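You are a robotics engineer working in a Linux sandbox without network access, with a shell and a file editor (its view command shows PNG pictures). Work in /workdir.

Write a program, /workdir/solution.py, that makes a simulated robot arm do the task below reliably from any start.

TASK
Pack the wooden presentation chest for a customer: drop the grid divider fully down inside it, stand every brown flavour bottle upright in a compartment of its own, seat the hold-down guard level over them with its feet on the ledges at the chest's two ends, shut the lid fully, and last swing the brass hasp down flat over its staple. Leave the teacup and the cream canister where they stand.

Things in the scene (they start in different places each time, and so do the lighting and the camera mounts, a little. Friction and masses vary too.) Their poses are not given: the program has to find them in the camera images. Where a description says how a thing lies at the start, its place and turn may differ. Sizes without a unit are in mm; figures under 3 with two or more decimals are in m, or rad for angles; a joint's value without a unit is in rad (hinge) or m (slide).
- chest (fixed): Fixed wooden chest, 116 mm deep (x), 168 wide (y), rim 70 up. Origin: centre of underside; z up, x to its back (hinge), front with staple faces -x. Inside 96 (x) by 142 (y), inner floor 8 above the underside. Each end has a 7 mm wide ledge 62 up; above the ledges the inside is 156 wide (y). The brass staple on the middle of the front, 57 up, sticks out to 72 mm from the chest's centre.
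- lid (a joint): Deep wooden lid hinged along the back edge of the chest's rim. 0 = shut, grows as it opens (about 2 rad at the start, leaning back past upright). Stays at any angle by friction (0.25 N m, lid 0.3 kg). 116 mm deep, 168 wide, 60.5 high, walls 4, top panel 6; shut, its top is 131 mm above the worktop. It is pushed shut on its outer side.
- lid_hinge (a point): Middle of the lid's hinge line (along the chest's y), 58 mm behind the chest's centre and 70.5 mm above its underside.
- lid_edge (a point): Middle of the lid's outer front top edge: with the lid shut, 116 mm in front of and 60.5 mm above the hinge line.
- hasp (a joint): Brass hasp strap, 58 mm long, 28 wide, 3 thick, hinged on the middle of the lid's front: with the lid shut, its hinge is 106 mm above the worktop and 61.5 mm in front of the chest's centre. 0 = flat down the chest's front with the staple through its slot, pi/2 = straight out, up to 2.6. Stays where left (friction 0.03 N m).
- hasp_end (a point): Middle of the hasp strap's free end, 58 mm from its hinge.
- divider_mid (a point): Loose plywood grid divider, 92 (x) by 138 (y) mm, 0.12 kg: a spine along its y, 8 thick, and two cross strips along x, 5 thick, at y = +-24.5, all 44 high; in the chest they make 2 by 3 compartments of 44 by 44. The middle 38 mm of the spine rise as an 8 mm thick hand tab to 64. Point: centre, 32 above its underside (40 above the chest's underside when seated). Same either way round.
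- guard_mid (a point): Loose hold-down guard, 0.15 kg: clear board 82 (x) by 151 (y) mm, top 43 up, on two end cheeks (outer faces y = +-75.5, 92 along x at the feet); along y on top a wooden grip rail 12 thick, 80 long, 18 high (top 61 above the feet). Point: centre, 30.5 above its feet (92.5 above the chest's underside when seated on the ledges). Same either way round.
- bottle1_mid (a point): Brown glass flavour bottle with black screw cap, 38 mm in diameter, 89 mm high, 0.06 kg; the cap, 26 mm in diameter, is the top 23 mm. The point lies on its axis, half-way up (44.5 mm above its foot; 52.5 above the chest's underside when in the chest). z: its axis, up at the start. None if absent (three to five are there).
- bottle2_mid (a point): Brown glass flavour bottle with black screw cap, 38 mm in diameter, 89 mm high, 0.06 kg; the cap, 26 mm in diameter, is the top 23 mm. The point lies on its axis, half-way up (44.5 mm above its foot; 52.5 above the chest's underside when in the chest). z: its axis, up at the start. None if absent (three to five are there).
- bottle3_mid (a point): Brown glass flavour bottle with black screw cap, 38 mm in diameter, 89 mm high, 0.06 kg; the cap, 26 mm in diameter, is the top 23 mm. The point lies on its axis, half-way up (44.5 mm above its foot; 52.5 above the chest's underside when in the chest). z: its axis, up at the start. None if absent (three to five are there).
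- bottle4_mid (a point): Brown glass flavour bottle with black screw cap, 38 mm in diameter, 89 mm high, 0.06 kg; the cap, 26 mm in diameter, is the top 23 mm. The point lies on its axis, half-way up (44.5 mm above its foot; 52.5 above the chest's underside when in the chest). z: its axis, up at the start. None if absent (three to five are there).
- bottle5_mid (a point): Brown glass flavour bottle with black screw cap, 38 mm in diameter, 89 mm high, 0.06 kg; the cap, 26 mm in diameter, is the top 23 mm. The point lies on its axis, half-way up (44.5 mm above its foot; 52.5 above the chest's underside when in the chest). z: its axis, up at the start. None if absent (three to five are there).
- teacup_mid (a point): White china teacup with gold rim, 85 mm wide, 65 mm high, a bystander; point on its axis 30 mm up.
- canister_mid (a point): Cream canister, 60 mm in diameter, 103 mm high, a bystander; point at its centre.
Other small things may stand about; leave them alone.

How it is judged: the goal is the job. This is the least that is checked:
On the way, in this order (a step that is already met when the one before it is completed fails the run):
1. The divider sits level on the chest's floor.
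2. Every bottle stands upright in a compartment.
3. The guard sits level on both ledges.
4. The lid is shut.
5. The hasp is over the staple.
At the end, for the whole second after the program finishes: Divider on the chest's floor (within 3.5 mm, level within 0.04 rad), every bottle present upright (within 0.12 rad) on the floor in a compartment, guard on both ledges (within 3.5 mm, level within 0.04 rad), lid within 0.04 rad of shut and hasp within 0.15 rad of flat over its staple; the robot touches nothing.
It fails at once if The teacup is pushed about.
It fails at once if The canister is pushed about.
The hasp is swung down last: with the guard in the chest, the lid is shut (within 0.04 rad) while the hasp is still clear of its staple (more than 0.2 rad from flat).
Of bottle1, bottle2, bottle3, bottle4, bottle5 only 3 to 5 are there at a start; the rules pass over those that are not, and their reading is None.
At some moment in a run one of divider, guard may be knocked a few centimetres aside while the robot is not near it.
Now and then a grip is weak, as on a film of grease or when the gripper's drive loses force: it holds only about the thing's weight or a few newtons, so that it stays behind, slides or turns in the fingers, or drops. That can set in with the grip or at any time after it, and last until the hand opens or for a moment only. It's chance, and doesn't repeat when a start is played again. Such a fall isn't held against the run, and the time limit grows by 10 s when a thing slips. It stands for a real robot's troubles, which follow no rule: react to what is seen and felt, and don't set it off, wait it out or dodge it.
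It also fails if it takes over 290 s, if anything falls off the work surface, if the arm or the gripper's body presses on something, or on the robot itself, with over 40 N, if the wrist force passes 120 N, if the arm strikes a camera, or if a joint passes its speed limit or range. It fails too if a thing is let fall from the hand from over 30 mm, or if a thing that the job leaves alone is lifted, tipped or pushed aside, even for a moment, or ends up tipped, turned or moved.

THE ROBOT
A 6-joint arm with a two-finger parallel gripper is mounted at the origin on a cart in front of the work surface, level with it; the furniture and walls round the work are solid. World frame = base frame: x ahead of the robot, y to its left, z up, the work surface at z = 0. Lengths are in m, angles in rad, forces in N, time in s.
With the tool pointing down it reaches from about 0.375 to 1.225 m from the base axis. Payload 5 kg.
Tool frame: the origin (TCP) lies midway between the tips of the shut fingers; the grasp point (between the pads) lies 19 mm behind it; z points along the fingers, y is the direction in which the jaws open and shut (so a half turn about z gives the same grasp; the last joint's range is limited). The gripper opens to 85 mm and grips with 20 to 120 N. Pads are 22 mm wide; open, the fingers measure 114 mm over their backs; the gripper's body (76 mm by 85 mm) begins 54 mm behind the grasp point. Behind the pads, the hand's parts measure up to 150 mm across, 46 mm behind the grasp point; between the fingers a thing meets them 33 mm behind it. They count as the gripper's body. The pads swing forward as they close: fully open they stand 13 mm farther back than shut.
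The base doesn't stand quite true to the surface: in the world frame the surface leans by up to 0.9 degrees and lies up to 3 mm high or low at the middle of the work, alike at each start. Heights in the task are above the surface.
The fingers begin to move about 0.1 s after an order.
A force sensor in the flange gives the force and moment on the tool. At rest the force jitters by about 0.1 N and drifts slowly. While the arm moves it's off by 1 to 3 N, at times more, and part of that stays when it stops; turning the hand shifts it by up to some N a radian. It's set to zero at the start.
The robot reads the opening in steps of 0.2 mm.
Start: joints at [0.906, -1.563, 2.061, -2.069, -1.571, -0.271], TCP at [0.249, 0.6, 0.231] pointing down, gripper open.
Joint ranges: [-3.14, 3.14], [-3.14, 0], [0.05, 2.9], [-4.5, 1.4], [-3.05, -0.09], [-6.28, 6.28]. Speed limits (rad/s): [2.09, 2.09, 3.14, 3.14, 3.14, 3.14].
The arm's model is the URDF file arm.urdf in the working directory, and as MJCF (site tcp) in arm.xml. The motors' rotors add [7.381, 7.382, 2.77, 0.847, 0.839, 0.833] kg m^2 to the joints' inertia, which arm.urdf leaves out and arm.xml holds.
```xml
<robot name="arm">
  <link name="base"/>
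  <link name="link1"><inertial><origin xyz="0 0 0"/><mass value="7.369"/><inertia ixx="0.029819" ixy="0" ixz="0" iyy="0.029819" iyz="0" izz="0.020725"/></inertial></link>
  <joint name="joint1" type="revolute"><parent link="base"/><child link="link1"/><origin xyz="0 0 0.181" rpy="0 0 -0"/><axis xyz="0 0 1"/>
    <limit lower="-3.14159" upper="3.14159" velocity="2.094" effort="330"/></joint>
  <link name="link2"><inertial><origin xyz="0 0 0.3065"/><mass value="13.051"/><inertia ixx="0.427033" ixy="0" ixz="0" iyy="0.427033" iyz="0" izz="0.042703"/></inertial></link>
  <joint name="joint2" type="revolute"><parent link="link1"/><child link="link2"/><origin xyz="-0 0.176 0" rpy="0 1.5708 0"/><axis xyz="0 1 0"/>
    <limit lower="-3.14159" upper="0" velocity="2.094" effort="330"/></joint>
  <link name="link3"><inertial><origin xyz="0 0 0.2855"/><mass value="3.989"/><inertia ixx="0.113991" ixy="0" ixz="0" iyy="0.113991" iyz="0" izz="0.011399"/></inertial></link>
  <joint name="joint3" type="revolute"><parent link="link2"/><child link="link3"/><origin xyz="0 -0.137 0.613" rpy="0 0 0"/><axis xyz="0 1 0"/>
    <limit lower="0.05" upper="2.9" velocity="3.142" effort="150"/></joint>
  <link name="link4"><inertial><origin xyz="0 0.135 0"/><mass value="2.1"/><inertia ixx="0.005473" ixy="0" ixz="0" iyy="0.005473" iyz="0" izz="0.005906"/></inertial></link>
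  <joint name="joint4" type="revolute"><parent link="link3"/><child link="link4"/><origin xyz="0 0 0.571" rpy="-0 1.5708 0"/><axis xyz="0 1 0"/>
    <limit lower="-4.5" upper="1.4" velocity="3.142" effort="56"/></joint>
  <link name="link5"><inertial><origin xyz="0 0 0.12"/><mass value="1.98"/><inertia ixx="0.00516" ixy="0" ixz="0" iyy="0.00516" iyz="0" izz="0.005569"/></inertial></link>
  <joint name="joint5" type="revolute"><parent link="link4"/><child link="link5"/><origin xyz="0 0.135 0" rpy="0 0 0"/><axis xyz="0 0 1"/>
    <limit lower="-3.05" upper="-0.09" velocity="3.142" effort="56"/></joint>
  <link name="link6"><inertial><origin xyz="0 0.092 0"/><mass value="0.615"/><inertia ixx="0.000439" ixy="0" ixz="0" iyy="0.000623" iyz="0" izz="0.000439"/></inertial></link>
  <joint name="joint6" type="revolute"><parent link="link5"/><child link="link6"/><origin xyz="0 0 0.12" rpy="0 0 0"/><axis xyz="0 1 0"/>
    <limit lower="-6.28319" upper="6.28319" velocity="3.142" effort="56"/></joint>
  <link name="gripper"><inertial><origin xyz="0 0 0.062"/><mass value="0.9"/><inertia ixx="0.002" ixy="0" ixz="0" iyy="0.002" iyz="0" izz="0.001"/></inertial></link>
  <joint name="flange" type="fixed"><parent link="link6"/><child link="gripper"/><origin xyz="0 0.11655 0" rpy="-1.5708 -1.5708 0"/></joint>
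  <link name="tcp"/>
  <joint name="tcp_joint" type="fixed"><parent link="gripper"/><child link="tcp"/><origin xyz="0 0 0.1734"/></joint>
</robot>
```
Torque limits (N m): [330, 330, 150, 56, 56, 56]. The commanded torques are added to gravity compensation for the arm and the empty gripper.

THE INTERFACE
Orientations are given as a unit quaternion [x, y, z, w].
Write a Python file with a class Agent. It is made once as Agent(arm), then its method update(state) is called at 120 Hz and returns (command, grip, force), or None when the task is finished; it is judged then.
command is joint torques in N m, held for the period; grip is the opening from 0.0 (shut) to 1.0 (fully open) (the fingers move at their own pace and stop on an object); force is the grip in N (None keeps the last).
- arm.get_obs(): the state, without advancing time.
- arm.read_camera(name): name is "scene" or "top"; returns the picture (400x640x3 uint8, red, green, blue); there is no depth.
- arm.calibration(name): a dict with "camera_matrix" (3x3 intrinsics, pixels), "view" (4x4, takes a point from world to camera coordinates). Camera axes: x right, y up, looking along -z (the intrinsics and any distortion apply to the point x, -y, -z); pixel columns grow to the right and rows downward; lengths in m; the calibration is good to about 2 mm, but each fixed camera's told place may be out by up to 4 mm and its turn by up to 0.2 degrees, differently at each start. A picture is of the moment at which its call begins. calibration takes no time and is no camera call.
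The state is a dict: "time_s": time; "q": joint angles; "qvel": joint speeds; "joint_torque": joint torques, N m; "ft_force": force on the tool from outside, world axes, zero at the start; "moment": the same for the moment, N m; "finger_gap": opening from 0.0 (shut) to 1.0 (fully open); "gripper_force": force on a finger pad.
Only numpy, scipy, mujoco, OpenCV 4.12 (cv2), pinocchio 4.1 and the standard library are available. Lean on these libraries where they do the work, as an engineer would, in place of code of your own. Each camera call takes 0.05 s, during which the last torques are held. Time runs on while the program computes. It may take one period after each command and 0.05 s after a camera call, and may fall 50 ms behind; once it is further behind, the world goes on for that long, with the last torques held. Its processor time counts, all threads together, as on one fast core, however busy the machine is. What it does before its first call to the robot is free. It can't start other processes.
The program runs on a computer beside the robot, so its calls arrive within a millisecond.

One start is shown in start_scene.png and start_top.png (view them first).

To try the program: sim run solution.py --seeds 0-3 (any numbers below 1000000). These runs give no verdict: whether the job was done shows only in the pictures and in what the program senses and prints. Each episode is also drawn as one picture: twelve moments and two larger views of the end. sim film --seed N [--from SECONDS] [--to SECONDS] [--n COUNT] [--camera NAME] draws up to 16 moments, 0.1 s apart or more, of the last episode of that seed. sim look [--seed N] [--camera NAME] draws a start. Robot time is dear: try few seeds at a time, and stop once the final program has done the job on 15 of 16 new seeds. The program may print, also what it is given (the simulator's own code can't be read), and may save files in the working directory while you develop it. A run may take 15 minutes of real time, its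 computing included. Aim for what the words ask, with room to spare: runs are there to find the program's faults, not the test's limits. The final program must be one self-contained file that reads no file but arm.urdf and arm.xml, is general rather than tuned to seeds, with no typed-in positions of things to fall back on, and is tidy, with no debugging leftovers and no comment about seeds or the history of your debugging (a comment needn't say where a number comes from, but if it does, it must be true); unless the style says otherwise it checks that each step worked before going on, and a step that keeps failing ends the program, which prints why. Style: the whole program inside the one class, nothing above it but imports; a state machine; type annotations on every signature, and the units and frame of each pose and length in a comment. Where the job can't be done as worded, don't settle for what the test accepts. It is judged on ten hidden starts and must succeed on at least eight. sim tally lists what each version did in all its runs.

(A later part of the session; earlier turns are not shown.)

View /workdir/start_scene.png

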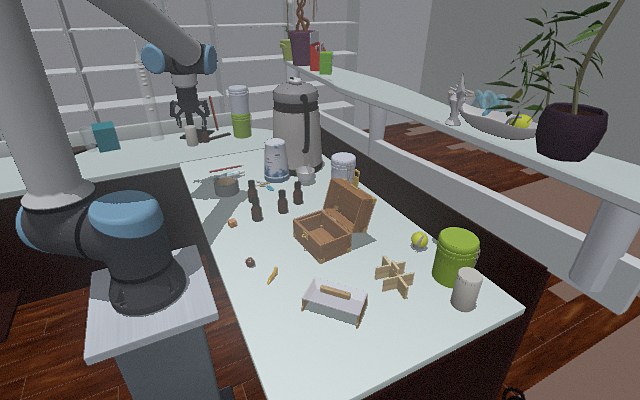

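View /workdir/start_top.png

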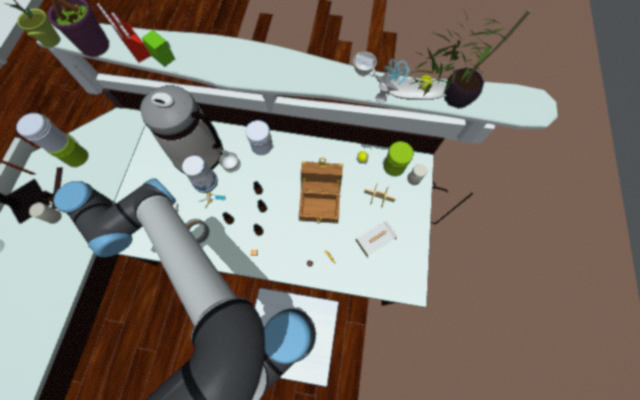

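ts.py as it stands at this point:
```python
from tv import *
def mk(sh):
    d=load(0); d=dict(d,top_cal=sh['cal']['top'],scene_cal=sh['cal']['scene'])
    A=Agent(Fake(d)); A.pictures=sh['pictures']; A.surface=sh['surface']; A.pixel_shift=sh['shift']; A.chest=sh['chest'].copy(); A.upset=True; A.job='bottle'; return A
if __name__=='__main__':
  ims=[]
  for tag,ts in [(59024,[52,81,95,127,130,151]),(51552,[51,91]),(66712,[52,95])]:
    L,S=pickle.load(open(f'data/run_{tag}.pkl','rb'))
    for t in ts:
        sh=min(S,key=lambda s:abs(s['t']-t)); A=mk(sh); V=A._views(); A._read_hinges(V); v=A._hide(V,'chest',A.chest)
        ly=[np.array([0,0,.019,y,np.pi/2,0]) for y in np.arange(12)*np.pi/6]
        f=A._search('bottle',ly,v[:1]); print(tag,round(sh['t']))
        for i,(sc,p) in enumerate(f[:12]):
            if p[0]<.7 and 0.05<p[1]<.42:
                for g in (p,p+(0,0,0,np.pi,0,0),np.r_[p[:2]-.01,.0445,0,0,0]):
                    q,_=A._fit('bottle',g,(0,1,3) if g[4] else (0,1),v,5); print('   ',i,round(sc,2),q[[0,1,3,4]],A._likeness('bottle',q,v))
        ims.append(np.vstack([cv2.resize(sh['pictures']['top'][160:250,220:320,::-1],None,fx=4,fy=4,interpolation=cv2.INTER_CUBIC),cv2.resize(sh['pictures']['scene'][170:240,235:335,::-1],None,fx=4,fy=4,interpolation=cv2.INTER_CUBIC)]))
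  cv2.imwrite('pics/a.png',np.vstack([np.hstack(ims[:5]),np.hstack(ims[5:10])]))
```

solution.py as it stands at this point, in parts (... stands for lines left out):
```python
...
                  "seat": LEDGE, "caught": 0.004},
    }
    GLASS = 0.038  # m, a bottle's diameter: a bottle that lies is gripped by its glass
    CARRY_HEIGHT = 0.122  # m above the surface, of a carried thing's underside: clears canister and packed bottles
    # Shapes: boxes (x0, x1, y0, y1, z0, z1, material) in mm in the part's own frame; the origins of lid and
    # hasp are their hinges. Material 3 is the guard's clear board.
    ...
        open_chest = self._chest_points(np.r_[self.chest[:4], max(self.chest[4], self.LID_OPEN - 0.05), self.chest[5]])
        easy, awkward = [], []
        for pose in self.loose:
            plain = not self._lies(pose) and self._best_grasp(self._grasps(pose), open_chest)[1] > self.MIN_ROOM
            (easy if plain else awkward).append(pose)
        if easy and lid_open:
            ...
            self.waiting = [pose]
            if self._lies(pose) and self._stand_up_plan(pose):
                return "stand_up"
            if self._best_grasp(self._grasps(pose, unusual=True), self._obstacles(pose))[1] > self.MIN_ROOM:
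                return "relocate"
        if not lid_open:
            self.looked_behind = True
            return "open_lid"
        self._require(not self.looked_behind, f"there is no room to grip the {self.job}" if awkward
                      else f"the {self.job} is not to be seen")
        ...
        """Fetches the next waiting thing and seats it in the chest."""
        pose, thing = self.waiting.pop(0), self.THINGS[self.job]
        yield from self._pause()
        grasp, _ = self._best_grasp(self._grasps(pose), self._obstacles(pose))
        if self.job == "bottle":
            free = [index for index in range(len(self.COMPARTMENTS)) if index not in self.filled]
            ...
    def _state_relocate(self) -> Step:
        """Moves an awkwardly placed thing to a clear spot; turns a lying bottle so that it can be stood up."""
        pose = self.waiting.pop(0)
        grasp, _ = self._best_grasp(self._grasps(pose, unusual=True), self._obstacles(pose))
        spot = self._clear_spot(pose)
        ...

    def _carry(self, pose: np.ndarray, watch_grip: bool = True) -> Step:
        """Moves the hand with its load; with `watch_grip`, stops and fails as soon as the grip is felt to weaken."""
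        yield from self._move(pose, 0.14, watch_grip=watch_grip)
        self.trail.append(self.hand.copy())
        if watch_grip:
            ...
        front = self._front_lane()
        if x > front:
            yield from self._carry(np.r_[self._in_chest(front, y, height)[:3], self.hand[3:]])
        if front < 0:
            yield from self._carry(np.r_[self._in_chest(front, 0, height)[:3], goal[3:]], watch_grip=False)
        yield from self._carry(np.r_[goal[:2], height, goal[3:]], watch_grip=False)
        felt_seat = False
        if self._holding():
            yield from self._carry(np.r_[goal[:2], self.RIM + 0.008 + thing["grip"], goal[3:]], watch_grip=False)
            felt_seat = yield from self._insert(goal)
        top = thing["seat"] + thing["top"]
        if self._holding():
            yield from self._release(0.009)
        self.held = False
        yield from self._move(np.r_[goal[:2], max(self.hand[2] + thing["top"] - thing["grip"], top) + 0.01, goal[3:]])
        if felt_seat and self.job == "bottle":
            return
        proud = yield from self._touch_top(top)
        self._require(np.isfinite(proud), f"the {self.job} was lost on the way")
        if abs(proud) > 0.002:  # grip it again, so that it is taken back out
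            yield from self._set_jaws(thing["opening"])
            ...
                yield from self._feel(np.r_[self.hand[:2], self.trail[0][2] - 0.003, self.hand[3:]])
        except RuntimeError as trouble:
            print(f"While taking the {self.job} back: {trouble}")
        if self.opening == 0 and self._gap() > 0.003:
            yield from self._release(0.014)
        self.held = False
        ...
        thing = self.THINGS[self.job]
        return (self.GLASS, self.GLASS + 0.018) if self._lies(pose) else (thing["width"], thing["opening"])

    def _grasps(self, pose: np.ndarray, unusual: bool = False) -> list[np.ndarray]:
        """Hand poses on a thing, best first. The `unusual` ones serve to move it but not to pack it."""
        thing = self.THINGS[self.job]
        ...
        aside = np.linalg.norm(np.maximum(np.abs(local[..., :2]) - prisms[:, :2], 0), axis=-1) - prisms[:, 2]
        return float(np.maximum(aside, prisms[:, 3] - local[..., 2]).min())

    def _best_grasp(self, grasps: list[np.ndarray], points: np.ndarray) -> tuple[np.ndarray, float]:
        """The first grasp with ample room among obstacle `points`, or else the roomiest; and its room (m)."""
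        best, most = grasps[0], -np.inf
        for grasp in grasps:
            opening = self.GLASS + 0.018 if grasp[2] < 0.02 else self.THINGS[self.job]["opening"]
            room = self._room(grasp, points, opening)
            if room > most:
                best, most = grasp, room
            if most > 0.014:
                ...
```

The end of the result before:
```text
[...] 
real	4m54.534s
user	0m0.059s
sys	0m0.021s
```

```bash
cd /workdir; cat > tq.py <<'E'
from ts import *
ims=[]
for tag,t in [(51552,62),(89408,34)]:
    L,S=pickle.load(open(f'data/run_{tag}.pkl','rb')); sh=min(S,key=lambda s:abs(s['t']-t)); A=mk(sh); A.job='divider'; A.astray=True; V=A._views(); A._read_hinges(V)
    t0=time.process_time(); r=A._find('divider',V); print(tag,r,time.process_time()-t0)
    for n,v in zip(['top','scene'],V):
        k=A._project(v,A.chest[:3]+(0,0,.07)).astype(int); im=cv2.resize(sh['pictures'][n][k[1]-45:k[1]+45,k[0]-45:k[0]+45,::-1],None,fx=5,fy=5,interpolation=cv2.INTER_CUBIC)
        for p in r:
            for poly,l in A._faces('divider',p,v): cv2.polylines(im,[np.round((poly-k+45.5)*5-.5).astype(np.int32)],True,(255,0,0))
        ims.append(im)
cv2.imwrite('pics/a.png',np.hstack(ims))
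E
OMP_NUM_THREADS=1 python3 tq.py
```

View /workdir/pics/a.png

```text
51552 [] 3.8530626929999996
89408 [] 3.186654302999999
```

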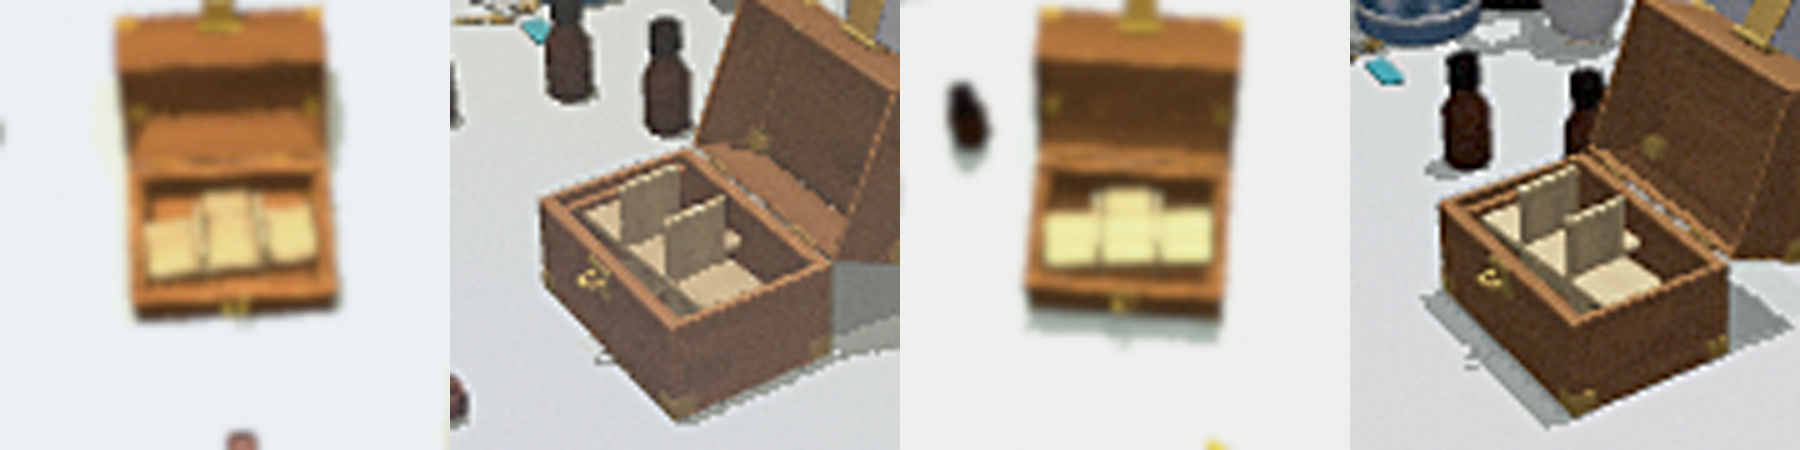

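```bash
cd /workdir; python3 - <<'E'
s=open('solution.py').read()
def rep(a,b,n=1):
    global s
    assert s.count(a)==n,a
    s=s.replace(a,b)
rep('''        if front < 0:
            yield from self._carry(np.r_[self._in_chest(front, 0, height)[:3], goal[3:]], watch_grip=False)
''','''        if self.job != "bottle":  # too long to turn above the chest, so it is turned beside it
            yield from self._carry(np.r_[self._in_chest(0, np.copysign(0.092 + thing["radius"], y), height)[:3], goal[3:]])
''')
rep('''            self.looked_behind = True
            return "open_lid"''','''            self.looked_behind |= bool(self.chest[4] < self.LID_TIPPED + 0.25)
            return "open_lid"''')
i=s.index('        try:\n            if self._holding():'); j=s.index('        if self.opening == 0 and')
s=s[:i]+'''        if self._holding():
            level = self.trail[0][2]  # m above the surface, of the TCP when the thing stood
            with suppress(RuntimeError):
                for pose in reversed(self.trail):
                    if self.hand[2] > level + 0.036:
                        yield from self._move(np.r_[pose[:2], max(pose[2], level + 0.035), pose[3:]], self.CARRY_SPEED)
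            with suppress(RuntimeError):
                yield from self._feel(np.r_[self.hand[:2], level - 0.003, self.hand[3:]])
'''+s[j:]
rep("self._move(pose, 0.14, watch_grip","self._move(pose, self.CARRY_SPEED, watch_grip")
rep("    CARRY_HEIGHT =","    CARRY_SPEED = 0.14  # m/s, mean\n    CARRY_HEIGHT =")
rep("self._best_grasp(self._grasps(pose), open_chest)","self._best_grasp(pose, open_chest)")
rep("self._best_grasp(self._grasps(pose, unusual=True), self._obstacles(pose))","self._best_grasp(pose, self._obstacles(pose), unusual=True)",2)
rep("self._best_grasp(self._grasps(pose), self._obstacles(pose))","self._best_grasp(pose, self._obstacles(pose))")
i=s.index('    def _best_grasp'); j=s.index('            if room > most:')
s=s[:i]+'''    def _best_grasp(self, pose: np.ndarray, points: np.ndarray, unusual: bool = False) -> tuple[np.ndarray, float]:
        """The first grasp on a thing with ample room among obstacle `points`, or else the roomiest; and its room (m)."""
        best, most = pose, -np.inf
        for grasp in self._grasps(pose, unusual):
            room = self._room(grasp, points, self._jaws(pose)[1])
'''+s[j:]
rep("def _grasps(self, pose: np.ndarray, unusual: bool = False)","def _grasps(self, pose: np.ndarray, unusual: bool)")
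open('solution.py','w').write(s)
E
wc -l solution.py; sed -n 1,400p solution.py
```

```bash
cd /workdir; sed -n 400,700p solution.py
```

```text
1158 solution.py
from collections import Counter
from collections.abc import Generator, Sequence
from contextlib import suppress
from typing import Any

import cv2
import mujoco
import numpy as np
from scipy.interpolate import CubicSpline
from scipy.spatial.transform import Rotation


class Agent:
    """Packs the presentation chest: divider, bottles, guard, lid, hasp.

    A state machine: each `_state_*` method is a generator that yields once per control period and returns
    the name of the next state. A failed check raises RuntimeError; the machine then backs off and tries
    again, and gives up, saying why, when one state has failed too often.

    Units are m, rad, N and s unless a comment says otherwise. Frames:
      surface  the base frame, tilted and raised so that the worktop is z = 0 (measured by touching the chest)
      chest    origin in the middle of its underside, x to the hinge, z up
      hand     origin at the TCP, y along the jaws' travel, z back along the fingers (up when they point down)
    A pose is (x, y, z, yaw, pitch, roll) in the surface frame, a frame is the same as a 4x4 matrix.
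    The chest's pose has the lid's and the hasp's angles in place of pitch and roll. The poses of divider and
    guard refer to the middle of the underside, a bottle's to the middle of its axis.
    """

    Step = Generator[None, None, Any]
    View = dict[str, Any]
    Faces = list[tuple[np.ndarray, int]]  # polygons in pixels, far to near, each with the label of its shade

    PERIOD = 1 / 120  # s
    BANDWIDTH = 35.0  # rad/s, of the joint servo
    JOINT_SPEED = 0.7 * np.array([2.09, 2.09, 3.14, 3.14, 3.14, 3.14])  # rad/s allowed
    STROKE = 0.085  # m, the gripper's full opening
    SQUEEZE = 60.0  # N
    PAD = 0.011  # m, half a pad's width (hand x)
    FINGER = 0.0145  # m, a finger's thickness (hand y)
    TRAVEL_HEIGHT = 0.27  # m above the surface, of the TCP: clears the open lid and its hasp
    BUMP = 20.0  # N, a change of force that stops a fast move
    MAX_FAILURES = 5  # of one state in a row
    MAX_REVIEWS = 30
    MIN_ROOM = 0.002  # m, between the hand and the things round a grasp

    # Heights in m, chest frame.
    FLOOR, LEDGE, RIM, LID_TOP = 0.008, 0.062, 0.070, 0.131
    # Middles of the compartments, (x, y) in m, chest frame.
    COMPARTMENTS = ((0.026, 0.0), (-0.026, 0.0), (0.026, 0.0495), (-0.026, 0.0495), (0.026, -0.0495), (-0.026, -0.0495))
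    BESIDE_HASP = -0.062  # m, chest y at which the hand pushes the lid
    LID_OPEN, LID_TIPPED = 1.87, 1.15  # rad: room to pack the chest; room to see and reach behind it

    # The loose things, all in m. Above the thing's underside: its origin, its top, and the TCP when it is gripped.
    # Then the thickness gripped, the jaws' opening on the way in, the radius it sweeps when turned, the height
    # of its seat (chest frame), and how far above the seat it must stop to count as caught on an edge.
    THINGS = {
        "divider": {"origin": 0.0, "top": 0.064, "grip": 0.036, "width": 0.008, "opening": 0.034, "radius": 0.075,
                    "seat": FLOOR, "caught": 0.04},
        "bottle": {"origin": 0.0445, "top": 0.089, "grip": 0.069, "width": 0.026, "opening": 0.044, "radius": 0.019,
                   "seat": FLOOR, "caught": 0.03},
        "guard": {"origin": 0.0, "top": 0.061, "grip": 0.046, "width": 0.012, "opening": 0.034, "radius": 0.089,
                  "seat": LEDGE, "caught": 0.004},
    }
    GLASS = 0.038  # m, a bottle's diameter: a bottle that lies is gripped by its glass
    CARRY_SPEED = 0.14  # m/s, mean
    CARRY_HEIGHT = 0.122  # m above the surface, of a carried thing's underside: clears canister and packed bottles
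    # Shapes: boxes (x0, x1, y0, y1, z0, z1, material) in mm in the part's own frame; the origins of lid and
    # hasp are their hinges. Material 3 is the guard's clear board.
    BOXES = {
        "chest": [(-48, 48, -71, 71, 0, 8, 0), (-58, -48, -84, 84, 0, 70, 0), (48, 58, -84, 84, 0, 70, 0),
                  (-48, 48, -78, -71, 0, 62, 0), (-48, 48, 71, 78, 0, 62, 0),
                  (-48, 48, -84, -78, 0, 70, 0), (-48, 48, 78, 84, 0, 70, 0)],
        "lid": [(-116, 0, -84, 84, 54.5, 60.5, 1), (-116, -112, -84, 84, 0, 54.5, 1), (-4, 0, -84, 84, 0, 54.5, 1),
                (-112, -4, -84, -80, 0, 54.5, 1), (-112, -4, 80, 84, 0, 54.5, 1)],
        "hasp": [(-1.5, 1.5, -14, 14, -36, 0, 2), (-1.5, 1.5, -14, -8, -54, -36, 2),
                 (-1.5, 1.5, 8, 14, -54, -36, 2), (-1.5, 1.5, -14, 14, -58, -54, 2)],
        "divider": [(-4, 4, -69, 69, 0, 44, 0), (-4, 4, -19, 19, 44, 64, 0),
                    (-46, -4, -27, -22, 0, 44, 0), (-46, -4, 22, 27, 0, 44, 0),
                    (4, 46, -27, -22, 0, 44, 0), (4, 46, 22, 27, 0, 44, 0)],
        "guard": [(-6, 6, -40, 40, 43, 61, 0), (-41, 41, -75.5, 75.5, 40, 43, 3),
                  (-41, 41, -75.5, -71, 12, 40, 1), (-41, 41, 71, 75.5, 12, 40, 1),
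                  (-46, 46, -75.5, -71, 0, 12, 1), (-46, 46, 71, 75.5, 0, 12, 1)],
    }
    # A bottle's glass and cap: (radius, height above its foot) in mm.
    BOTTLE_RINGS = (((19, 0), (19, 52), (16.5, 59), (11, 66)), ((13, 66), (13, 89)))
    LABELS = 13  # shades in a drawing: the background, then three face directions for each of four materials
    OPAQUE = np.r_[0, np.ones(9), np.zeros(3)]  # shades that leave out the clear board
    BLUR = {"top": 1.15, "scene": 0.45}  # pixels, each camera's softness
    AREA = np.array([[0.18, -0.6], [0.9, 0.6]])  # m, surface frame: corners of the area that is searched
    CELL = 0.003  # m, size of a pixel in a plan view of that area

    # ------------------------------------------------------------------ interface and state machine

    def __init__(self, arm: Any) -> None:
        cv2.setNumThreads(1)
        self.model = mujoco.MjModel.from_xml_path("arm.xml")
        self.model.opt.gravity[:] = 0  # the robot compensates for gravity itself
        self.data = mujoco.MjData(self.model)
        self.arm = arm
        self.sensed = arm.get_obs()
        self.force = np.zeros(3)  # N, on the tool, base frame, smoothed

        self.surface = np.eye(4)  # the surface frame in the base frame
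        self.joints = np.array(self.sensed["q"])  # rad, the servo's reference
        self.rates = np.zeros(6)  # rad/s
        self.accelerations = np.zeros(6)  # rad/s^2
        self.hand = self._pose(self._kinematics(self.joints)[0])  # the hand's reference pose
        self.home = self.hand.copy()  # the hand's pose at the start, where the arm hides none of the work
        self.coasting = False
        self.opening = self.STROKE  # m, ordered

        self.pixel_shift = {name: np.zeros(2) for name in self.BLUR}  # corrections of the calibrations
        self.pictures: dict[str, np.ndarray] = {}
        self.chest = np.zeros(6)  # pose
        self.job = "divider"  # the kind of thing being packed
        self.loose: list[np.ndarray] = []  # poses of the things of that kind outside the chest
        self.waiting: list[np.ndarray] = []  # those of them to fetch next
        self.looked_behind = False  # whether the lid has been tipped to look for things of that kind
        self.upset = False  # whether a step has failed, so that a thing may have fallen
        self.doubted = np.zeros(6)  # the last pose from which a thing seemed to have moved
        self.reviews = 0
        self.bottles_seen = 0
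        self.filled: list[int] = []  # indices of the compartments in use
        self.astray = False  # whether a thing that left for the chest may have fallen on or into it
        self.held = False
        self.held_gap = 0.0  # m, the opening when the thing was gripped
        self.trail: list[np.ndarray] = []  # the hand's poses since then
        self.machine = self._run()

    def update(self, state: dict[str, Any]) -> tuple[np.ndarray, float, float] | None:
        self.sensed = state
        self.force += 0.4 * (np.asarray(state["ft_force"]) - self.force)
        try:
            next(self.machine)
        except StopIteration:
            return None
        return self._torques(), self.opening / self.STROKE, self.SQUEEZE

    def _run(self) -> Step:
        # Each state's action, and the state to take up after it has failed.
        states = {
            "survey": (self._state_survey, "survey"),
            "probe": (self._state_probe, "survey"),
            "review": (self._state_review, "review"),
            "pack": (self._state_pack, "review"),
            "relocate": (self._state_relocate, "review"),
            "stand_up": (self._state_stand_up, "review"),
            "sound": (self._state_sound, "review"),
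            "tip_lid": (self._state_tip_lid, "review"),
            "open_lid": (self._state_open_lid, "review"),
            "shut_lid": (self._state_shut_lid, "shut_lid"),
            "hasp": (self._state_hasp, "hasp"),
        }
        failures: Counter[str] = Counter()
        state = "survey"
        while state != "done":
            action, retry = states[state]
            try:
                following = yield from action()
                failures[state] = 0
            except RuntimeError as trouble:
                print(f"{self.sensed['time_s']:.1f} s, {state}: {trouble}")
                failures[state] += 1
                self.upset = True
                yield from self._back_off()
                if failures[state] >= self.MAX_FAILURES:
                    print(f"Giving up: '{state}' failed {failures[state]} times running, last because {trouble}.")
                    return
                following = retry
            state = following
        print(f"Chest packed with {len(self.filled)} bottles and fastened after {self.sensed['time_s']:.1f} s.")

    @staticmethod
    def _require(condition: bool, complaint: str) -> None:
        if not condition:
            raise RuntimeError(complaint)

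    # ------------------------------------------------------------------ states

    def _state_survey(self) -> Step:
        """Finds the chest in the pictures."""
        views = yield from self._look()
        guesses = [np.array([0, 0, 0, yaw, self.LID_OPEN, 1.8]) for yaw in np.linspace(-0.6, 0.6, 9)]
        found = self._search("chest", guesses, views)
        self._require(bool(found) and found[0][0] > 0.5, "the chest is not to be seen")
        self.chest, _ = self._fit("chest", found[0][1], range(6), views, 14)
        return "probe"

    def _state_probe(self) -> Step:
        """Measures the chest and the lean of the worktop by touch, and corrects the cameras to match."""
        self.opening = 0.0
        rim, walls = [], []  # TCP positions at contact, chest frame as seen
        to_chest = np.linalg.inv(self._chest_frame())
        for x, y in ((-0.053, 0.062), (-0.053, -0.062), (0.030, -0.080), (0.030, 0.080)):
            over = self._in_chest(x, y, self.RIM + 0.014)
            yield from self._move(over) if rim else self._travel(over)
            self._require((yield from self._feel(self._in_chest(x, y, self.RIM - 0.012))), "the chest's rim is not there")
            rim.append(self._apply(to_chest, self._tcp()))
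            yield from self._move(self._in_chest(x, y, self.RIM + 0.014))
        depth = np.mean(rim, axis=0)[2] - 0.016
        yield from self._move(self._in_chest(0.0, 0.042, self.RIM + 0.014))
        for x, y, dx, dy in ((0, 0.046, 0, 1), (-0.026, 0.042, -1, 0), (-0.026, -0.042, -1, 0), (0, -0.046, 0, -1)):
            yield from self._move(self._in_chest(x, y, depth))
            self._require((yield from self._feel(self._in_chest(x + 0.028 * dx, y + 0.028 * dy, depth))),
                          "the chest's wall is not there")
            walls.append(self._apply(to_chest, self._tcp()))
            yield from self._move(self._in_chest(x, y, depth))
        yield from self._move(self._in_chest(-0.01, 0.0, self.RIM + 0.03))

        rim, (left, front_left, front_right, right) = np.array(rim), walls
        up = np.r_[-np.linalg.lstsq(np.c_[rim[:, :2], np.ones(4)], rim[:, 2])[0][:2], 1.0]
        up /= np.linalg.norm(up)
        back = np.cross(front_left - front_right, up)
        back /= np.linalg.norm(back)
        axes = np.c_[back, np.cross(up, back), up]
        origin = (back @ front_left + 0.048 - self.PAD, axes[:, 1] @ (left + right) / 2, up @ rim.mean(axis=0) - self.RIM)
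        touched = np.eye(4)  # the true chest frame in the one seen
        touched[:3] = np.c_[axes, axes @ origin]
        error = self._pose(touched)
        self._require(np.abs(error[:3]).max() < 0.015 and np.abs(error[3:]).max() < 0.05, "touch and sight disagree")

        old_surface = self.surface
        self.surface = old_surface @ self._chest_frame() @ touched
        self.chest[2:4] = 0.0, self.chest[3] + error[3]
        self.surface = self.surface @ np.linalg.inv(self._chest_frame())
        self.hand = self._pose(self._kinematics(self.joints)[0])
        yield from self._pause()
        for _ in range(2):
            for name, view in zip(self.pictures, self._views()):
                seen, _ = self._fit("chest", self.chest, (0, 1), [view])
                self.pixel_shift[name] += self._project(view, seen[:3]) - self._project(view, self.chest[:3])
            self.chest, _ = self._fit("chest", self.chest, (4, 5), self._views())
        return "review"

    def _state_review(self) -> Step:
        """Looks for what is to be packed next and decides how to get at it."""
        self.reviews += 1
        self._require(self.reviews <= self.MAX_REVIEWS, f"packing the {self.job} makes no headway")
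        views = yield from self._look()
        self._read_hinges(views)
        lid_open = self.chest[4] > self.LID_OPEN - 0.13
        self.loose = self._find(self.job, views)
        if self.job == "bottle":
            if len(self.filled) + len(self.loose) < self.bottles_seen and lid_open and self.astray:
                return "sound"
            self.bottles_seen = max(self.bottles_seen, len(self.filled) + len(self.loose))
            if lid_open and not self.loose and (self.looked_behind or len(self.filled) >= 5):
                self._require(len(self.filled) >= max(3, self.bottles_seen), "a bottle is missing")
                self.job, self.looked_behind = "guard", False
                self.loose = self._find(self.job, views)

        self.loose.sort(key=self._distance_to_chest)
        open_chest = self._chest_points(np.r_[self.chest[:4], max(self.chest[4], self.LID_OPEN - 0.05), self.chest[5]])
        easy, awkward = [], []
        for pose in self.loose:
            plain = not self._lies(pose) and self._best_grasp(pose, open_chest)[1] > self.MIN_ROOM
            (easy if plain else awkward).append(pose)
        if easy and lid_open:
            self.waiting = easy
            return "pack"
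        for pose in awkward:
            self.waiting = [pose]
            if self._lies(pose) and self._stand_up_plan(pose):
                return "stand_up"
            if self._best_grasp(pose, self._obstacles(pose), unusual=True)[1] > self.MIN_ROOM:
                return "relocate"
        if not lid_open:
            self.looked_behind |= bool(self.chest[4] < self.LID_TIPPED + 0.25)
            return "open_lid"
        self._require(not self.looked_behind, f"there is no room to grip the {self.job}" if awkward
                      else f"the {self.job} is not to be seen")
        return "tip_lid"

    def _state_pack(self) -> Step:
        """Fetches the next waiting thing and seats it in the chest."""
        pose, thing = self.waiting.pop(0), self.THINGS[self.job]
        yield from self._pause()
        grasp, _ = self._best_grasp(pose, self._obstacles(pose))
        if self.job == "bottle":
            free = [index for index in range(len(self.COMPARTMENTS)) if index not in self.filled]
            self._require(bool(free), "no compartment is free")
            goal = self._in_chest(*self.COMPARTMENTS[free[0]], thing["seat"] + thing["grip"])
        else:
            goal = self._in_chest(0, 0, thing["seat"] + thing["grip"], np.pi / 2)
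        yield from self._pick_up(pose, grasp)
        self.astray = True
        yield from self._seat(goal)
        self.astray = False
        if self.job == "guard":
            return "shut_lid"
        if self.job == "divider":
            self.job, self.looked_behind = "bottle", False
            return "review"
        self.filled.append(free[0])
        self.loose = [other for other in self.loose if other is not pose]
        if self.waiting:
            return "pack"
        return "review" if self.loose or self.looked_behind or len(self.filled) >= 5 else "tip_lid"

    def _state_relocate(self) -> Step:
        """Moves an awkwardly placed thing to a clear spot; turns a lying bottle so that it can be stood up."""
        pose = self.waiting.pop(0)
        grasp, _ = self._best_grasp(pose, self._obstacles(pose), unusual=True)
        spot = self._clear_spot(pose)
        yield from self._pick_up(pose, grasp)
        turn = self._turn_to_front(np.r_[spot, pose[2:]]) if self._lies(pose) else 0.0
        offset = Rotation.from_euler("z", turn).apply(grasp[:3] - pose[:3])  # m, surface frame
        here, there = (np.array([self.hand[:2], spot]) - self.chest[:2]) @ self._chest_frame()[:2, 1]  # m, chest y
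        if here * there < 0:
            for y in (here, there):
                yield from self._carry(np.r_[self._in_chest(self._front_lane(), y, self.hand[2])[:3], self.hand[3:]])
        yield from self._put_down(np.r_[spot + offset[:2], grasp[2], self.hand[3] + turn, self.hand[4:]])
        return "review"

    def _state_stand_up(self) -> Step:
        """Grips a lying bottle aslant and stands it up where it lay, by a half turn about the fingers."""
        pose = self.waiting.pop(0)
        grasp, upright = self._stand_up_plan(pose)
        yield from self._pick_up(pose, grasp)
        upright = self._nearest(upright, self.hand)
        upright[3] -= np.copysign(np.pi, self.hand[3])
        upright[4] *= -1
        yield from self._put_down(upright)
        return "review"

    def _state_sound(self) -> Step:
        """Feels the free compartments for a bottle that was dropped."""
        self.astray = False
        top = self.FLOOR + self.THINGS["bottle"]["top"]
        for index, (x, y) in enumerate(self.COMPARTMENTS):
            if index not in self.filled and len(self.filled) + len(self.loose) < self.bottles_seen:
                over = self._in_chest(x, y, top + 0.05)
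                yield from self._move(over) if self.hand[2] < over[2] + 0.01 else self._travel(over, 0.0)
                if abs((yield from self._touch_top(top))) < 0.002:
                    self.filled.append(index)
                yield from self._move(over)
        return "review"

    def _state_tip_lid(self) -> Step:
        """Tips the lid forward: it can hide a bottle from both cameras and keep the hand from it."""
        yield from self._push_lid(self.LID_TIPPED)
        yield from self._move(self.hand + (0.01, 0, 0.03, 0, 0, 0))
        return "review"

    def _state_open_lid(self) -> Step:
        """Pushes the tipped lid back by the lower edge of its front."""
        path = []
        for angle in np.linspace(self.chest[4] - 0.15, self.LID_OPEN, 8):
            edge = self._apply(self._lid_hinge(angle), (-0.116, 0, 0))  # m, chest frame
            path.append(self._in_chest(edge[0] - self.FINGER, self.BESIDE_HASP, edge[2] - 0.014, np.pi / 2))
        yield from self._travel(self._along(path[0], 0.03), 0.0)
        yield from self._move(path[0], 0.08, 6.0)
        yield from self._sweep(path, 1.6, 14.0)
        yield from self._move(path[-2])
        self.chest[4] = self.LID_OPEN
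        return "review"

    def _state_shut_lid(self) -> Step:
        self._read_hinges((yield from self._look()))
        yield from self._push_lid(0.1)
        self._require((yield from self._feel(self.hand - (0, 0, 0.025, 0, 0, 0), 0.015, 10.0)), "the lid was missed")
        proud = self._tcp()[2] - self.LID_TOP
        yield from self._move(self.hand + (0, 0, 0.05, 0, 0, 0))
        self._require(abs(proud) < 0.002, f"the lid stays {1000 * proud:.1f} mm from shut")
        self.chest[4] = 0.0
        return "hasp"

    def _state_hasp(self) -> Step:
        """Swings the hasp down with the shut fingertips, from beyond its widest angle, and presses it flat."""
        path = []
        for angle in np.linspace(2.75, 0.2, 18):
            lean = np.interp(angle, (0.3, 1.3), (0.17, 0.0))  # keeps the knuckles off the lid's front
            reach = 0.0015 + self.PAD * abs(np.cos(angle - lean))  # m, from the strap's middle plane to the TCP
            tip = self._apply(self._lid_hinge(0.0) @ self._hasp_hinge(angle), (-reach, 0, -0.032))  # m, chest frame
            path.append(self._in_chest(*tip, 0.0, -lean))
        yield from self._travel(self._along(path[0], 0.04), 0.0)
        yield from self._move(path[0], 0.08, 6.0)
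        yield from self._sweep(path, 3.5, 12.0)
        back = self._chest_frame()[:3, 0]
        self._require((yield from self._feel(self.hand + np.r_[0.014 * back, 0, 0, 0], 0.01, 7.0)), "the hasp was missed")
        proud = -0.063 - self.PAD - (self._tcp() - self.chest[:3]) @ back
        yield from self._move(self.hand - np.r_[0.012 * back, 0, 0, 0])
        yield from self._move(self.hand + (-0.005, 0, 0.1, 0, 0, 0))
        self._require(abs(proud) < 0.0025, f"the hasp stays {1000 * proud:.1f} mm from flat")
        self._read_hinges((yield from self._look()))
        self._require(self.chest[5] < 0.4, "the hasp is seen to stand out")
        return "done"

    # ------------------------------------------------------------------ handling

    def _pick_up(self, pose: np.ndarray, grasp: np.ndarray) -> Step:
        """Grips the thing at `pose` with the hand at `grasp`, and lifts it to a place from which it can pass the lid."""
        width, opening = self._jaws(pose)
        if self.job == "bottle":
            yield from self._travel(self._along(grasp, 0.12 if grasp[4] else 0.04), opening)
            yield from self._move(self._along(grasp, 0.04))
        else:
            yield from self._approach_fitting(pose, self._along(grasp, 0.1), opening)
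        yield from self._move(grasp, 0.05, 6.0)
        yield from self._grip()
```

```text
        yield from self._grip()
        self.trail = [self.hand.copy()]
        self._require(0.7 * width - 0.001 < self.held_gap < width + 0.003,
                      f"the fingers closed to {1000 * self.held_gap:.1f} mm, not on the {self.job}")
        self.held = True

        slide, sidestep = self._ways_round_lid(pose)
        if slide.any():
            yield from self._carry(self.hand + (0, 0, 0.006, 0, 0, 0))
            yield from self._carry(self.hand + slide)
            self.trail = [self.trail[0] + slide]
        yield from self._carry(self.hand + (0, 0, self.CARRY_HEIGHT + grasp[2] - self.hand[2], 0, 0, 0))
        yield from self._carry(self.hand + sidestep)

    def _approach_fitting(self, pose: np.ndarray, above: np.ndarray, opening: float) -> Step:
        """Travels to `above` the divider or guard and checks that it was not knocked from `pose` meanwhile."""
        before, _ = self._fit(self.job, pose, (0, 1, 3), self._hide(self._views()[1:], "chest", self.chest))
        yield from self._travel(above, opening)
        if np.linalg.norm(pose[:2] - self.doubted[:2]) < 0.003:  # a second look from home has confirmed the place
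            return
        views = yield from self._look(from_home=False)
        now, quality = self._fit(self.job, before, (0, 1, 3), self._hide(views[1:], "chest", self.chest))
        if quality[0] < 0.5 or np.linalg.norm(now[:2] - before[:2]) > 0.007 or abs(now[3] - before[3]) > 0.1:
            self.doubted = pose
            raise RuntimeError(f"the {self.job} has moved")

    def _grip(self) -> Step:
        yield from self._set_jaws(0.0)
        self.held_gap = self._gap()

    def _holding(self) -> bool:
        return self.held and self._gap() > self.held_gap - 0.004

    def _grip_firm(self) -> bool:
        return self.sensed["gripper_force"] > 0.6 * self.SQUEEZE

    def _carry(self, pose: np.ndarray, watch_grip: bool = True) -> Step:
        """Moves the hand with its load; with `watch_grip`, stops and fails as soon as the grip is felt to weaken."""
        yield from self._move(pose, self.CARRY_SPEED, watch_grip=watch_grip)
        self.trail.append(self.hand.copy())
        if watch_grip:
            self._require(self._holding(), f"the {self.job} slipped from the fingers")
            self._require(np.allclose(self.hand, pose, atol=0.001), f"the grip on the {self.job} weakened")

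    def _put_down(self, pose: np.ndarray) -> Step:
        """Takes the lifted thing to where the hand is at `pose`, sets it on the worktop and lets go."""
        yield from self._carry(np.r_[pose[:2], self.hand[2], pose[3:]])
        yield from self._carry(pose + (0, 0, 0.02, 0, 0, 0), watch_grip=False)
        yield from self._feel(pose - (0, 0, 0.004, 0, 0, 0))
        yield from self._release(0.014)
        yield from self._move(self._along(self.hand, 0.07), 0.1)

    def _release(self, room: float) -> Step:
        """Opens the jaws by `room` (m)."""
        self.held = False
        yield from self._set_jaws(min(self.held_gap + room, self.STROKE))

    def _seat(self, goal: np.ndarray) -> Step:
        """Takes the lifted thing into the chest, where the hand is at `goal`, lets go and checks that it is seated."""
        thing, goal = self.THINGS[self.job], self._nearest(goal, self.hand)
        height = self.CARRY_HEIGHT + thing["grip"]
        x, y, _ = self._apply(np.linalg.inv(self._chest_frame()), self.hand[:3])
        front = self._front_lane()
        if x > front:
            yield from self._carry(np.r_[self._in_chest(front, y, height)[:3], self.hand[3:]])
        if self.job != "bottle":  # too long to turn above the chest, so it is turned beside it
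            yield from self._carry(np.r_[self._in_chest(0, np.copysign(0.092 + thing["radius"], y), height)[:3], goal[3:]])
        yield from self._carry(np.r_[goal[:2], height, goal[3:]], watch_grip=False)
        felt_seat = False
        if self._holding():
            yield from self._carry(np.r_[goal[:2], self.RIM + 0.008 + thing["grip"], goal[3:]], watch_grip=False)
            felt_seat = yield from self._insert(goal)
        top = thing["seat"] + thing["top"]
        if self._holding():
            yield from self._release(0.009)
        self.held = False
        yield from self._move(np.r_[goal[:2], max(self.hand[2] + thing["top"] - thing["grip"], top) + 0.01, goal[3:]])
        if felt_seat and self.job == "bottle":
            return
        proud = yield from self._touch_top(top)
        self._require(np.isfinite(proud), f"the {self.job} was lost on the way")
        if abs(proud) > 0.002:  # grip it again, so that it is taken back out
            yield from self._set_jaws(thing["opening"])
            yield from self._feel(goal + (0, 0, proud, 0, 0, 0))
            yield from self._grip()
            self.held = self.held_gap > thing["width"] - 0.004
            raise RuntimeError(f"the {self.job} stands {1000 * proud:.1f} mm too high")

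    def _insert(self, goal: np.ndarray) -> Step:
        """Lowers the held thing, trying places nearby if it catches an edge; returns whether it met its seat."""
        # Offsets in m, hand frame: the jaws centre the thing along y, so x is the less certain.
        offsets = np.array([(0, 0), (2.5, 0), (-2.5, 0), (5, 0), (-5, 0), (0, 2), (0, -2), (3, 2), (-3, 2), (3, -2), (-3, -2)]) / 1000
        for dx, dy in offsets:
            target = np.r_[self._apply(self._frame(goal), (dx, dy, -0.004)), goal[3:]]
            yield from self._move(np.r_[target[:2], self.hand[2:]], limit=10.0)
            landed = yield from self._feel(target)
            proud = self._tcp()[2] - goal[2]
            if proud < self.THINGS[self.job]["caught"] or not self._holding():
                return landed and self._holding() and self._grip_firm() and abs(proud) < 0.0015
            yield from self._move(self.hand + (0, 0, 0.003, 0, 0, 0))
        raise RuntimeError(f"the {self.job} does not go in")

    def _touch_top(self, top: float) -> Step:
        """Feels down with the shut fingers; returns how far (m) above the height `top` they land, or infinity."""
        yield from self._set_jaws(0.0)
        touched = yield from self._feel(np.r_[self.hand[:2], top - 0.006, self.hand[3:]])
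        proud = self._tcp()[2] - top
        yield from self._move(self.hand + (0, 0, 0.006, 0, 0, 0))
        return proud if touched else np.inf

    def _push_lid(self, final_angle: float) -> Step:
        """Pushes the lid by its outer side, near its edge and clear of the hasp, to `final_angle`.

        A shelf overhangs the back of the worktop, so the hand reaches over the lid low and leaning forward.
        """
        path = []
        start = self.chest[4] + 0.13
        for angle in np.linspace(start, final_angle, 16):
            edge, panel = self._apply(self._lid_hinge(angle), ((-0.116, 0, 0.0605), (-0.1, 0, 0.0605)))  # m, chest frame
            lean = np.interp(angle, (0.8, 1.7), (0.0, 0.18))
            path.append(self._in_chest(max(edge[0], panel[0]) + self.FINGER, self.BESIDE_HASP, panel[2], np.pi / 2, roll=-lean))
        over = self._in_chest(0.05, self.BESIDE_HASP, 0.213, np.pi / 2)  # above the lid at any angle
        yield from self._travel(over, 0.0)
        yield from self._move(np.r_[path[0][:2], over[2], path[0][3:]])
        yield from self._move(path[0], 0.08, 6.0)
        yield from self._sweep(path, 0.8 + 1.6 * (start - final_angle), 16.0)
        self.chest[4] = final_angle

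    def _back_off(self) -> Step:
        """After a failure: takes a thing that is still held back to where it stood, and draws the hand clear."""
        yield from self._resume()
        yield from self._wait(0.2)
        if self._holding():
            level = self.trail[0][2]  # m above the surface, of the TCP when the thing stood
            with suppress(RuntimeError):
                for pose in reversed(self.trail):
                    if self.hand[2] > level + 0.036:
                        yield from self._move(np.r_[pose[:2], max(pose[2], level + 0.035), pose[3:]], self.CARRY_SPEED)
            with suppress(RuntimeError):
                yield from self._feel(np.r_[self.hand[:2], level - 0.003, self.hand[3:]])
        if self.opening == 0 and self._gap() > 0.003:
            yield from self._release(0.014)
        self.held = False
        with suppress(RuntimeError):
            yield from self._move(self._along(self.hand, 0.05), 0.08, np.inf)

    # ------------------------------------------------------------------ planning

    def _distance_to_chest(self, pose: np.ndarray) -> float:
        return float(np.linalg.norm(pose[:2] - self.chest[:2]))

    def _lies(self, pose: np.ndarray) -> bool:
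        return self.job == "bottle" and pose[4] > 1

    def _front_lane(self) -> float:
        """The chest x (m) in front of which the carried thing may pass and turn without meeting the lid."""
        radius = self.THINGS[self.job]["radius"]
        return 0.052 - radius if self.chest[4] > np.pi / 2 else -max(radius, 0.07)

    def _jaws(self, pose: np.ndarray) -> tuple[float, float]:
        """The thickness gripped and the opening on the way in (m), for the thing at `pose`."""
        thing = self.THINGS[self.job]
        return (self.GLASS, self.GLASS + 0.018) if self._lies(pose) else (thing["width"], thing["opening"])

    def _grasps(self, pose: np.ndarray, unusual: bool) -> list[np.ndarray]:
        """Hand poses on a thing, best first. The `unusual` ones serve to move it but not to pack it."""
        thing = self.THINGS[self.job]
        if self._lies(pose):
            return [np.r_[pose[:2], 0.008, pose[3], 0, 0]]
        if self.job == "bottle":
            turns = sorted(np.linspace(-np.pi, np.pi, 24, endpoint=False), key=abs)
            attitudes = [(self.chest[3] + turn, 0.0) for turn in turns if abs(turn) < 1.6]
            if unusual:  # leaning, but not away from the robot, where the shelf is
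                attitudes += [(yaw, lean) for lean in (0.2, 0.35) for yaw in np.linspace(np.pi / 2, 3 * np.pi / 2, 13)]
            return [self._along(np.r_[pose[:2], thing["grip"] + 0.01, yaw, lean, 0], -0.01) for yaw, lean in attitudes]
        shifts = (0.0, 0.014, -0.014, 0.026, -0.026) if unusual and self.job == "guard" else (0.0,)  # m, along the rail
        return [self._pose(self._frame(pose) @ self._frame((0, shift, thing["grip"], np.pi / 2, 0, 0))) for shift in shifts]

    def _turn_to_front(self, bottle: np.ndarray) -> float:
        """The turn that points a lying bottle's cap to the space before the chest, which is free of tall things."""
        x, y = self._in_chest(-0.06, 0, 0)[:2] - bottle[:2]
        return (np.arctan2(y, x) - bottle[3] + np.pi) % (2 * np.pi) - np.pi

    def _stand_up_plan(self, bottle: np.ndarray) -> tuple[np.ndarray, np.ndarray] | None:
        """The hand's poses on a lying bottle and on the same bottle upright, both leaning towards its cap's side."""
        grasp = self._along(np.r_[bottle[:4], np.pi / 4, 0], -0.008)
        upright = self._along(np.r_[bottle[:2], self.THINGS["bottle"]["origin"], bottle[3], np.pi / 4, 0], -0.008)
        joints = self._solve(self._nearest(grasp, self.hand), self.joints)
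        if abs(self._turn_to_front(bottle)) > 0.45 or joints is None or joints[2] > 2.8:
            return None
        return (grasp, upright) if self._room(grasp, self._obstacles(bottle), self._jaws(bottle)[1]) > self.MIN_ROOM else None

    def _ways_round_lid(self, pose: np.ndarray) -> tuple[np.ndarray, np.ndarray]:
        """Changes of pose that slide a thing from under the lid and, once it is lifted, out from behind it."""
        to_chest = np.linalg.inv(self._chest_frame())
        lid = self._part_points("lid", self._lid_hinge(self.chest[4]))
        back, half_width = lid[:, 0].max() + 0.004, lid[:, 1].max() + 0.004  # m, chest frame
        x, y, _ = self._apply(to_chest, self._thing_points(pose)).T
        side = np.sign(y.mean())
        behind = (x > 0.058) & (side * y < half_width + 0.006)
        under = behind & (x < back) & (side * y < half_width)
        slide, sidestep = np.zeros(3), np.zeros(3)  # m, chest frame
        if under.any():
            backwards, outwards = back - x[under].min(), half_width - (side * y[under]).min()
            slide[:2] = (backwards, 0) if backwards < outwards else (0, side * outwards)
        if behind.any():
            sidestep[1] = side * (half_width + 0.006 - (side * y[behind]).min()) - slide[1]
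        return np.r_[slide @ to_chest[:3, :3], 0, 0, 0], np.r_[sidestep @ to_chest[:3, :3], 0, 0, 0]

    def _clear_spot(self, pose: np.ndarray) -> np.ndarray:
        """A bare place on the worktop for the thing at `pose`, beside the chest: (x, y) in m, surface frame."""
        views, radius = self._views(), self.THINGS[self.job]["radius"]
        for guard in self._find("guard", views):  # its clear board would pass for worktop
            views = self._hide(views, "guard", guard)
        top = views[0]
        even = cv2.morphologyEx(top["light"], cv2.MORPH_GRADIENT, np.ones((3, 3))) < 0.15
        bare = (top["light"] > 0.5) & (np.abs(top["warm"]) < 0.08) & even & (top["free"] > 0)
        room = self.CELL * cv2.distanceTransform(self._plan(top, bare.astype(np.uint8), 0.0), cv2.DIST_L2, 5).ravel()
        columns, rows = np.meshgrid(*map(np.arange, self._plan_size()))
        places = self.AREA[0] + self.CELL * np.c_[columns.ravel(), rows.ravel()]
        behind, aside = ((places - self.chest[:2]) @ self._chest_frame()[:2, :2]).T
        reach, aside = np.linalg.norm(places, axis=1), np.abs(aside)
        allowed = (aside > max(0.16, 0.1 + radius)) & (aside < 0.38) & (reach > 0.42) & (reach < 0.67)
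        if self._lies(pose):  # the hand will lean from there towards the chest's front
            allowed &= (aside > 0.24) & (behind < 0.04) & (reach > 0.46)
        merit = np.minimum(room, max(0.08, radius + 0.02)) - 0.04 * np.linalg.norm(places - pose[:2], axis=1)
        best = np.argmax(np.where(allowed, merit, -np.inf))
        self._require(room[best] > max(0.045, radius), f"there is no clear place for the {self.job}")
        return places[best]

    def _part_points(self, part: str, frame: np.ndarray) -> np.ndarray:
        """Points that fill a part, in m, surface frame."""
        grids = [np.meshgrid(*(np.linspace(box[i], box[i + 1], int((box[i + 1] - box[i]) / 10) + 2) for i in (0, 2, 4)))
                 for box in self.BOXES[part]]
        return self._apply(frame, np.vstack([np.reshape(grid, (3, -1)).T for grid in grids]) / 1000)

    def _chest_points(self, chest: np.ndarray) -> np.ndarray:
        return np.vstack([self._part_points(part, frame) for part, frame in self._chest_parts(chest)])

    def _thing_points(self, pose: np.ndarray) -> np.ndarray:
        """Points on the thing at `pose`, in m, surface frame."""
        if self.job == "bottle":
            return self._apply(self._frame(pose), np.vstack(self._bottle_points()))
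        return self._part_points(self.job, self._frame(pose))

    def _obstacles(self, target: np.ndarray) -> np.ndarray:
        """Points on the chest and on the other things of the kind of `target`, in m, surface frame."""
        others = [pose for pose in self.loose if pose is not target]
        if self.job == "bottle":
            middle = self.FLOOR + self.THINGS["bottle"]["origin"]
            others += [self._in_chest(*self.COMPARTMENTS[index], middle) for index in self.filled]
        return np.vstack([self._chest_points(self.chest)] + [self._thing_points(pose) for pose in others])

    def _room(self, hand: np.ndarray, points: np.ndarray, opening: float) -> float:
        """The distance (m) from obstacle `points` to the hand at a pose, and to the way it comes in."""
        # Pads, links, knuckles, body and wrist as prisms: half sizes x and y, corner radius, lower end (m, hand frame).
        prisms = np.array([(self.PAD, opening / 2 + self.FINGER, 0, 0), (0.02, opening / 2 + 0.032, 0, 0.038),
                           (0.014, 0.07, 0, 0.06), (0.018, 0.023, 0.02, 0.073), (0, 0, 0.055, 0.173)])
        local = self._apply(np.linalg.inv(self._frame(hand)), points)[:, None]
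        aside = np.linalg.norm(np.maximum(np.abs(local[..., :2]) - prisms[:, :2], 0), axis=-1) - prisms[:, 2]
        return float(np.maximum(aside, prisms[:, 3] - local[..., 2]).min())

    def _best_grasp(self, pose: np.ndarray, points: np.ndarray, unusual: bool = False) -> tuple[np.ndarray, float]:
        """The first grasp on a thing with ample room among obstacle `points`, or else the roomiest; and its room (m)."""
        best, most = pose, -np.inf
        for grasp in self._grasps(pose, unusual):
            room = self._room(grasp, points, self._jaws(pose)[1])
            if room > most:
                best, most = grasp, room
            if most > 0.014:
                break
        return best, most

    # ------------------------------------------------------------------ motion

    def _torques(self) -> np.ndarray:
        """Computed-torque servo on the joint reference."""
        if self.coasting:
            return np.zeros(6)
        error = self.joints - self.rates * self.PERIOD - self.sensed["q"]
        rate_error = self.rates - self.accelerations * self.PERIOD / 2 - self.sensed["qvel"]
        self.data.qpos[:], self.data.qvel[:] = self.sensed["q"], self.rates
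        self.data.qacc[:] = self.accelerations + self.BANDWIDTH * (self.BANDWIDTH * error + 1.7 * rate_error)
        mujoco.mj_inverse(self.model, self.data)
        return self.data.qfrc_inverse + self.data.qfrc_constraint

    def _kinematics(self, joints: np.ndarray) -> tuple[np.ndarray, np.ndarray]:
        """The hand's frame, and its Jacobian in the base frame."""
        self.data.qpos[:] = joints
        mujoco.mj_kinematics(self.model, self.data)
        mujoco.mj_comPos(self.model, self.data)
        jacobian, frame = np.zeros((6, 6)), np.eye(4)
        mujoco.mj_jacSite(self.model, self.data, jacobian[:3], jacobian[3:], 0)
        frame[:3] = np.c_[self.data.site_xmat[0].reshape(3, 3) * (1, -1, -1), self.data.site_xpos[0]]
        return np.linalg.solve(self.surface, frame), jacobian

    def _solve(self, pose: np.ndarray, joints: np.ndarray) -> np.ndarray | None:
        """Joint angles near `joints` for a hand pose, or None if it is out of range."""
        goal = self._frame(pose)
        for _ in range(30):
            frame, jacobian = self._kinematics(joints)
```

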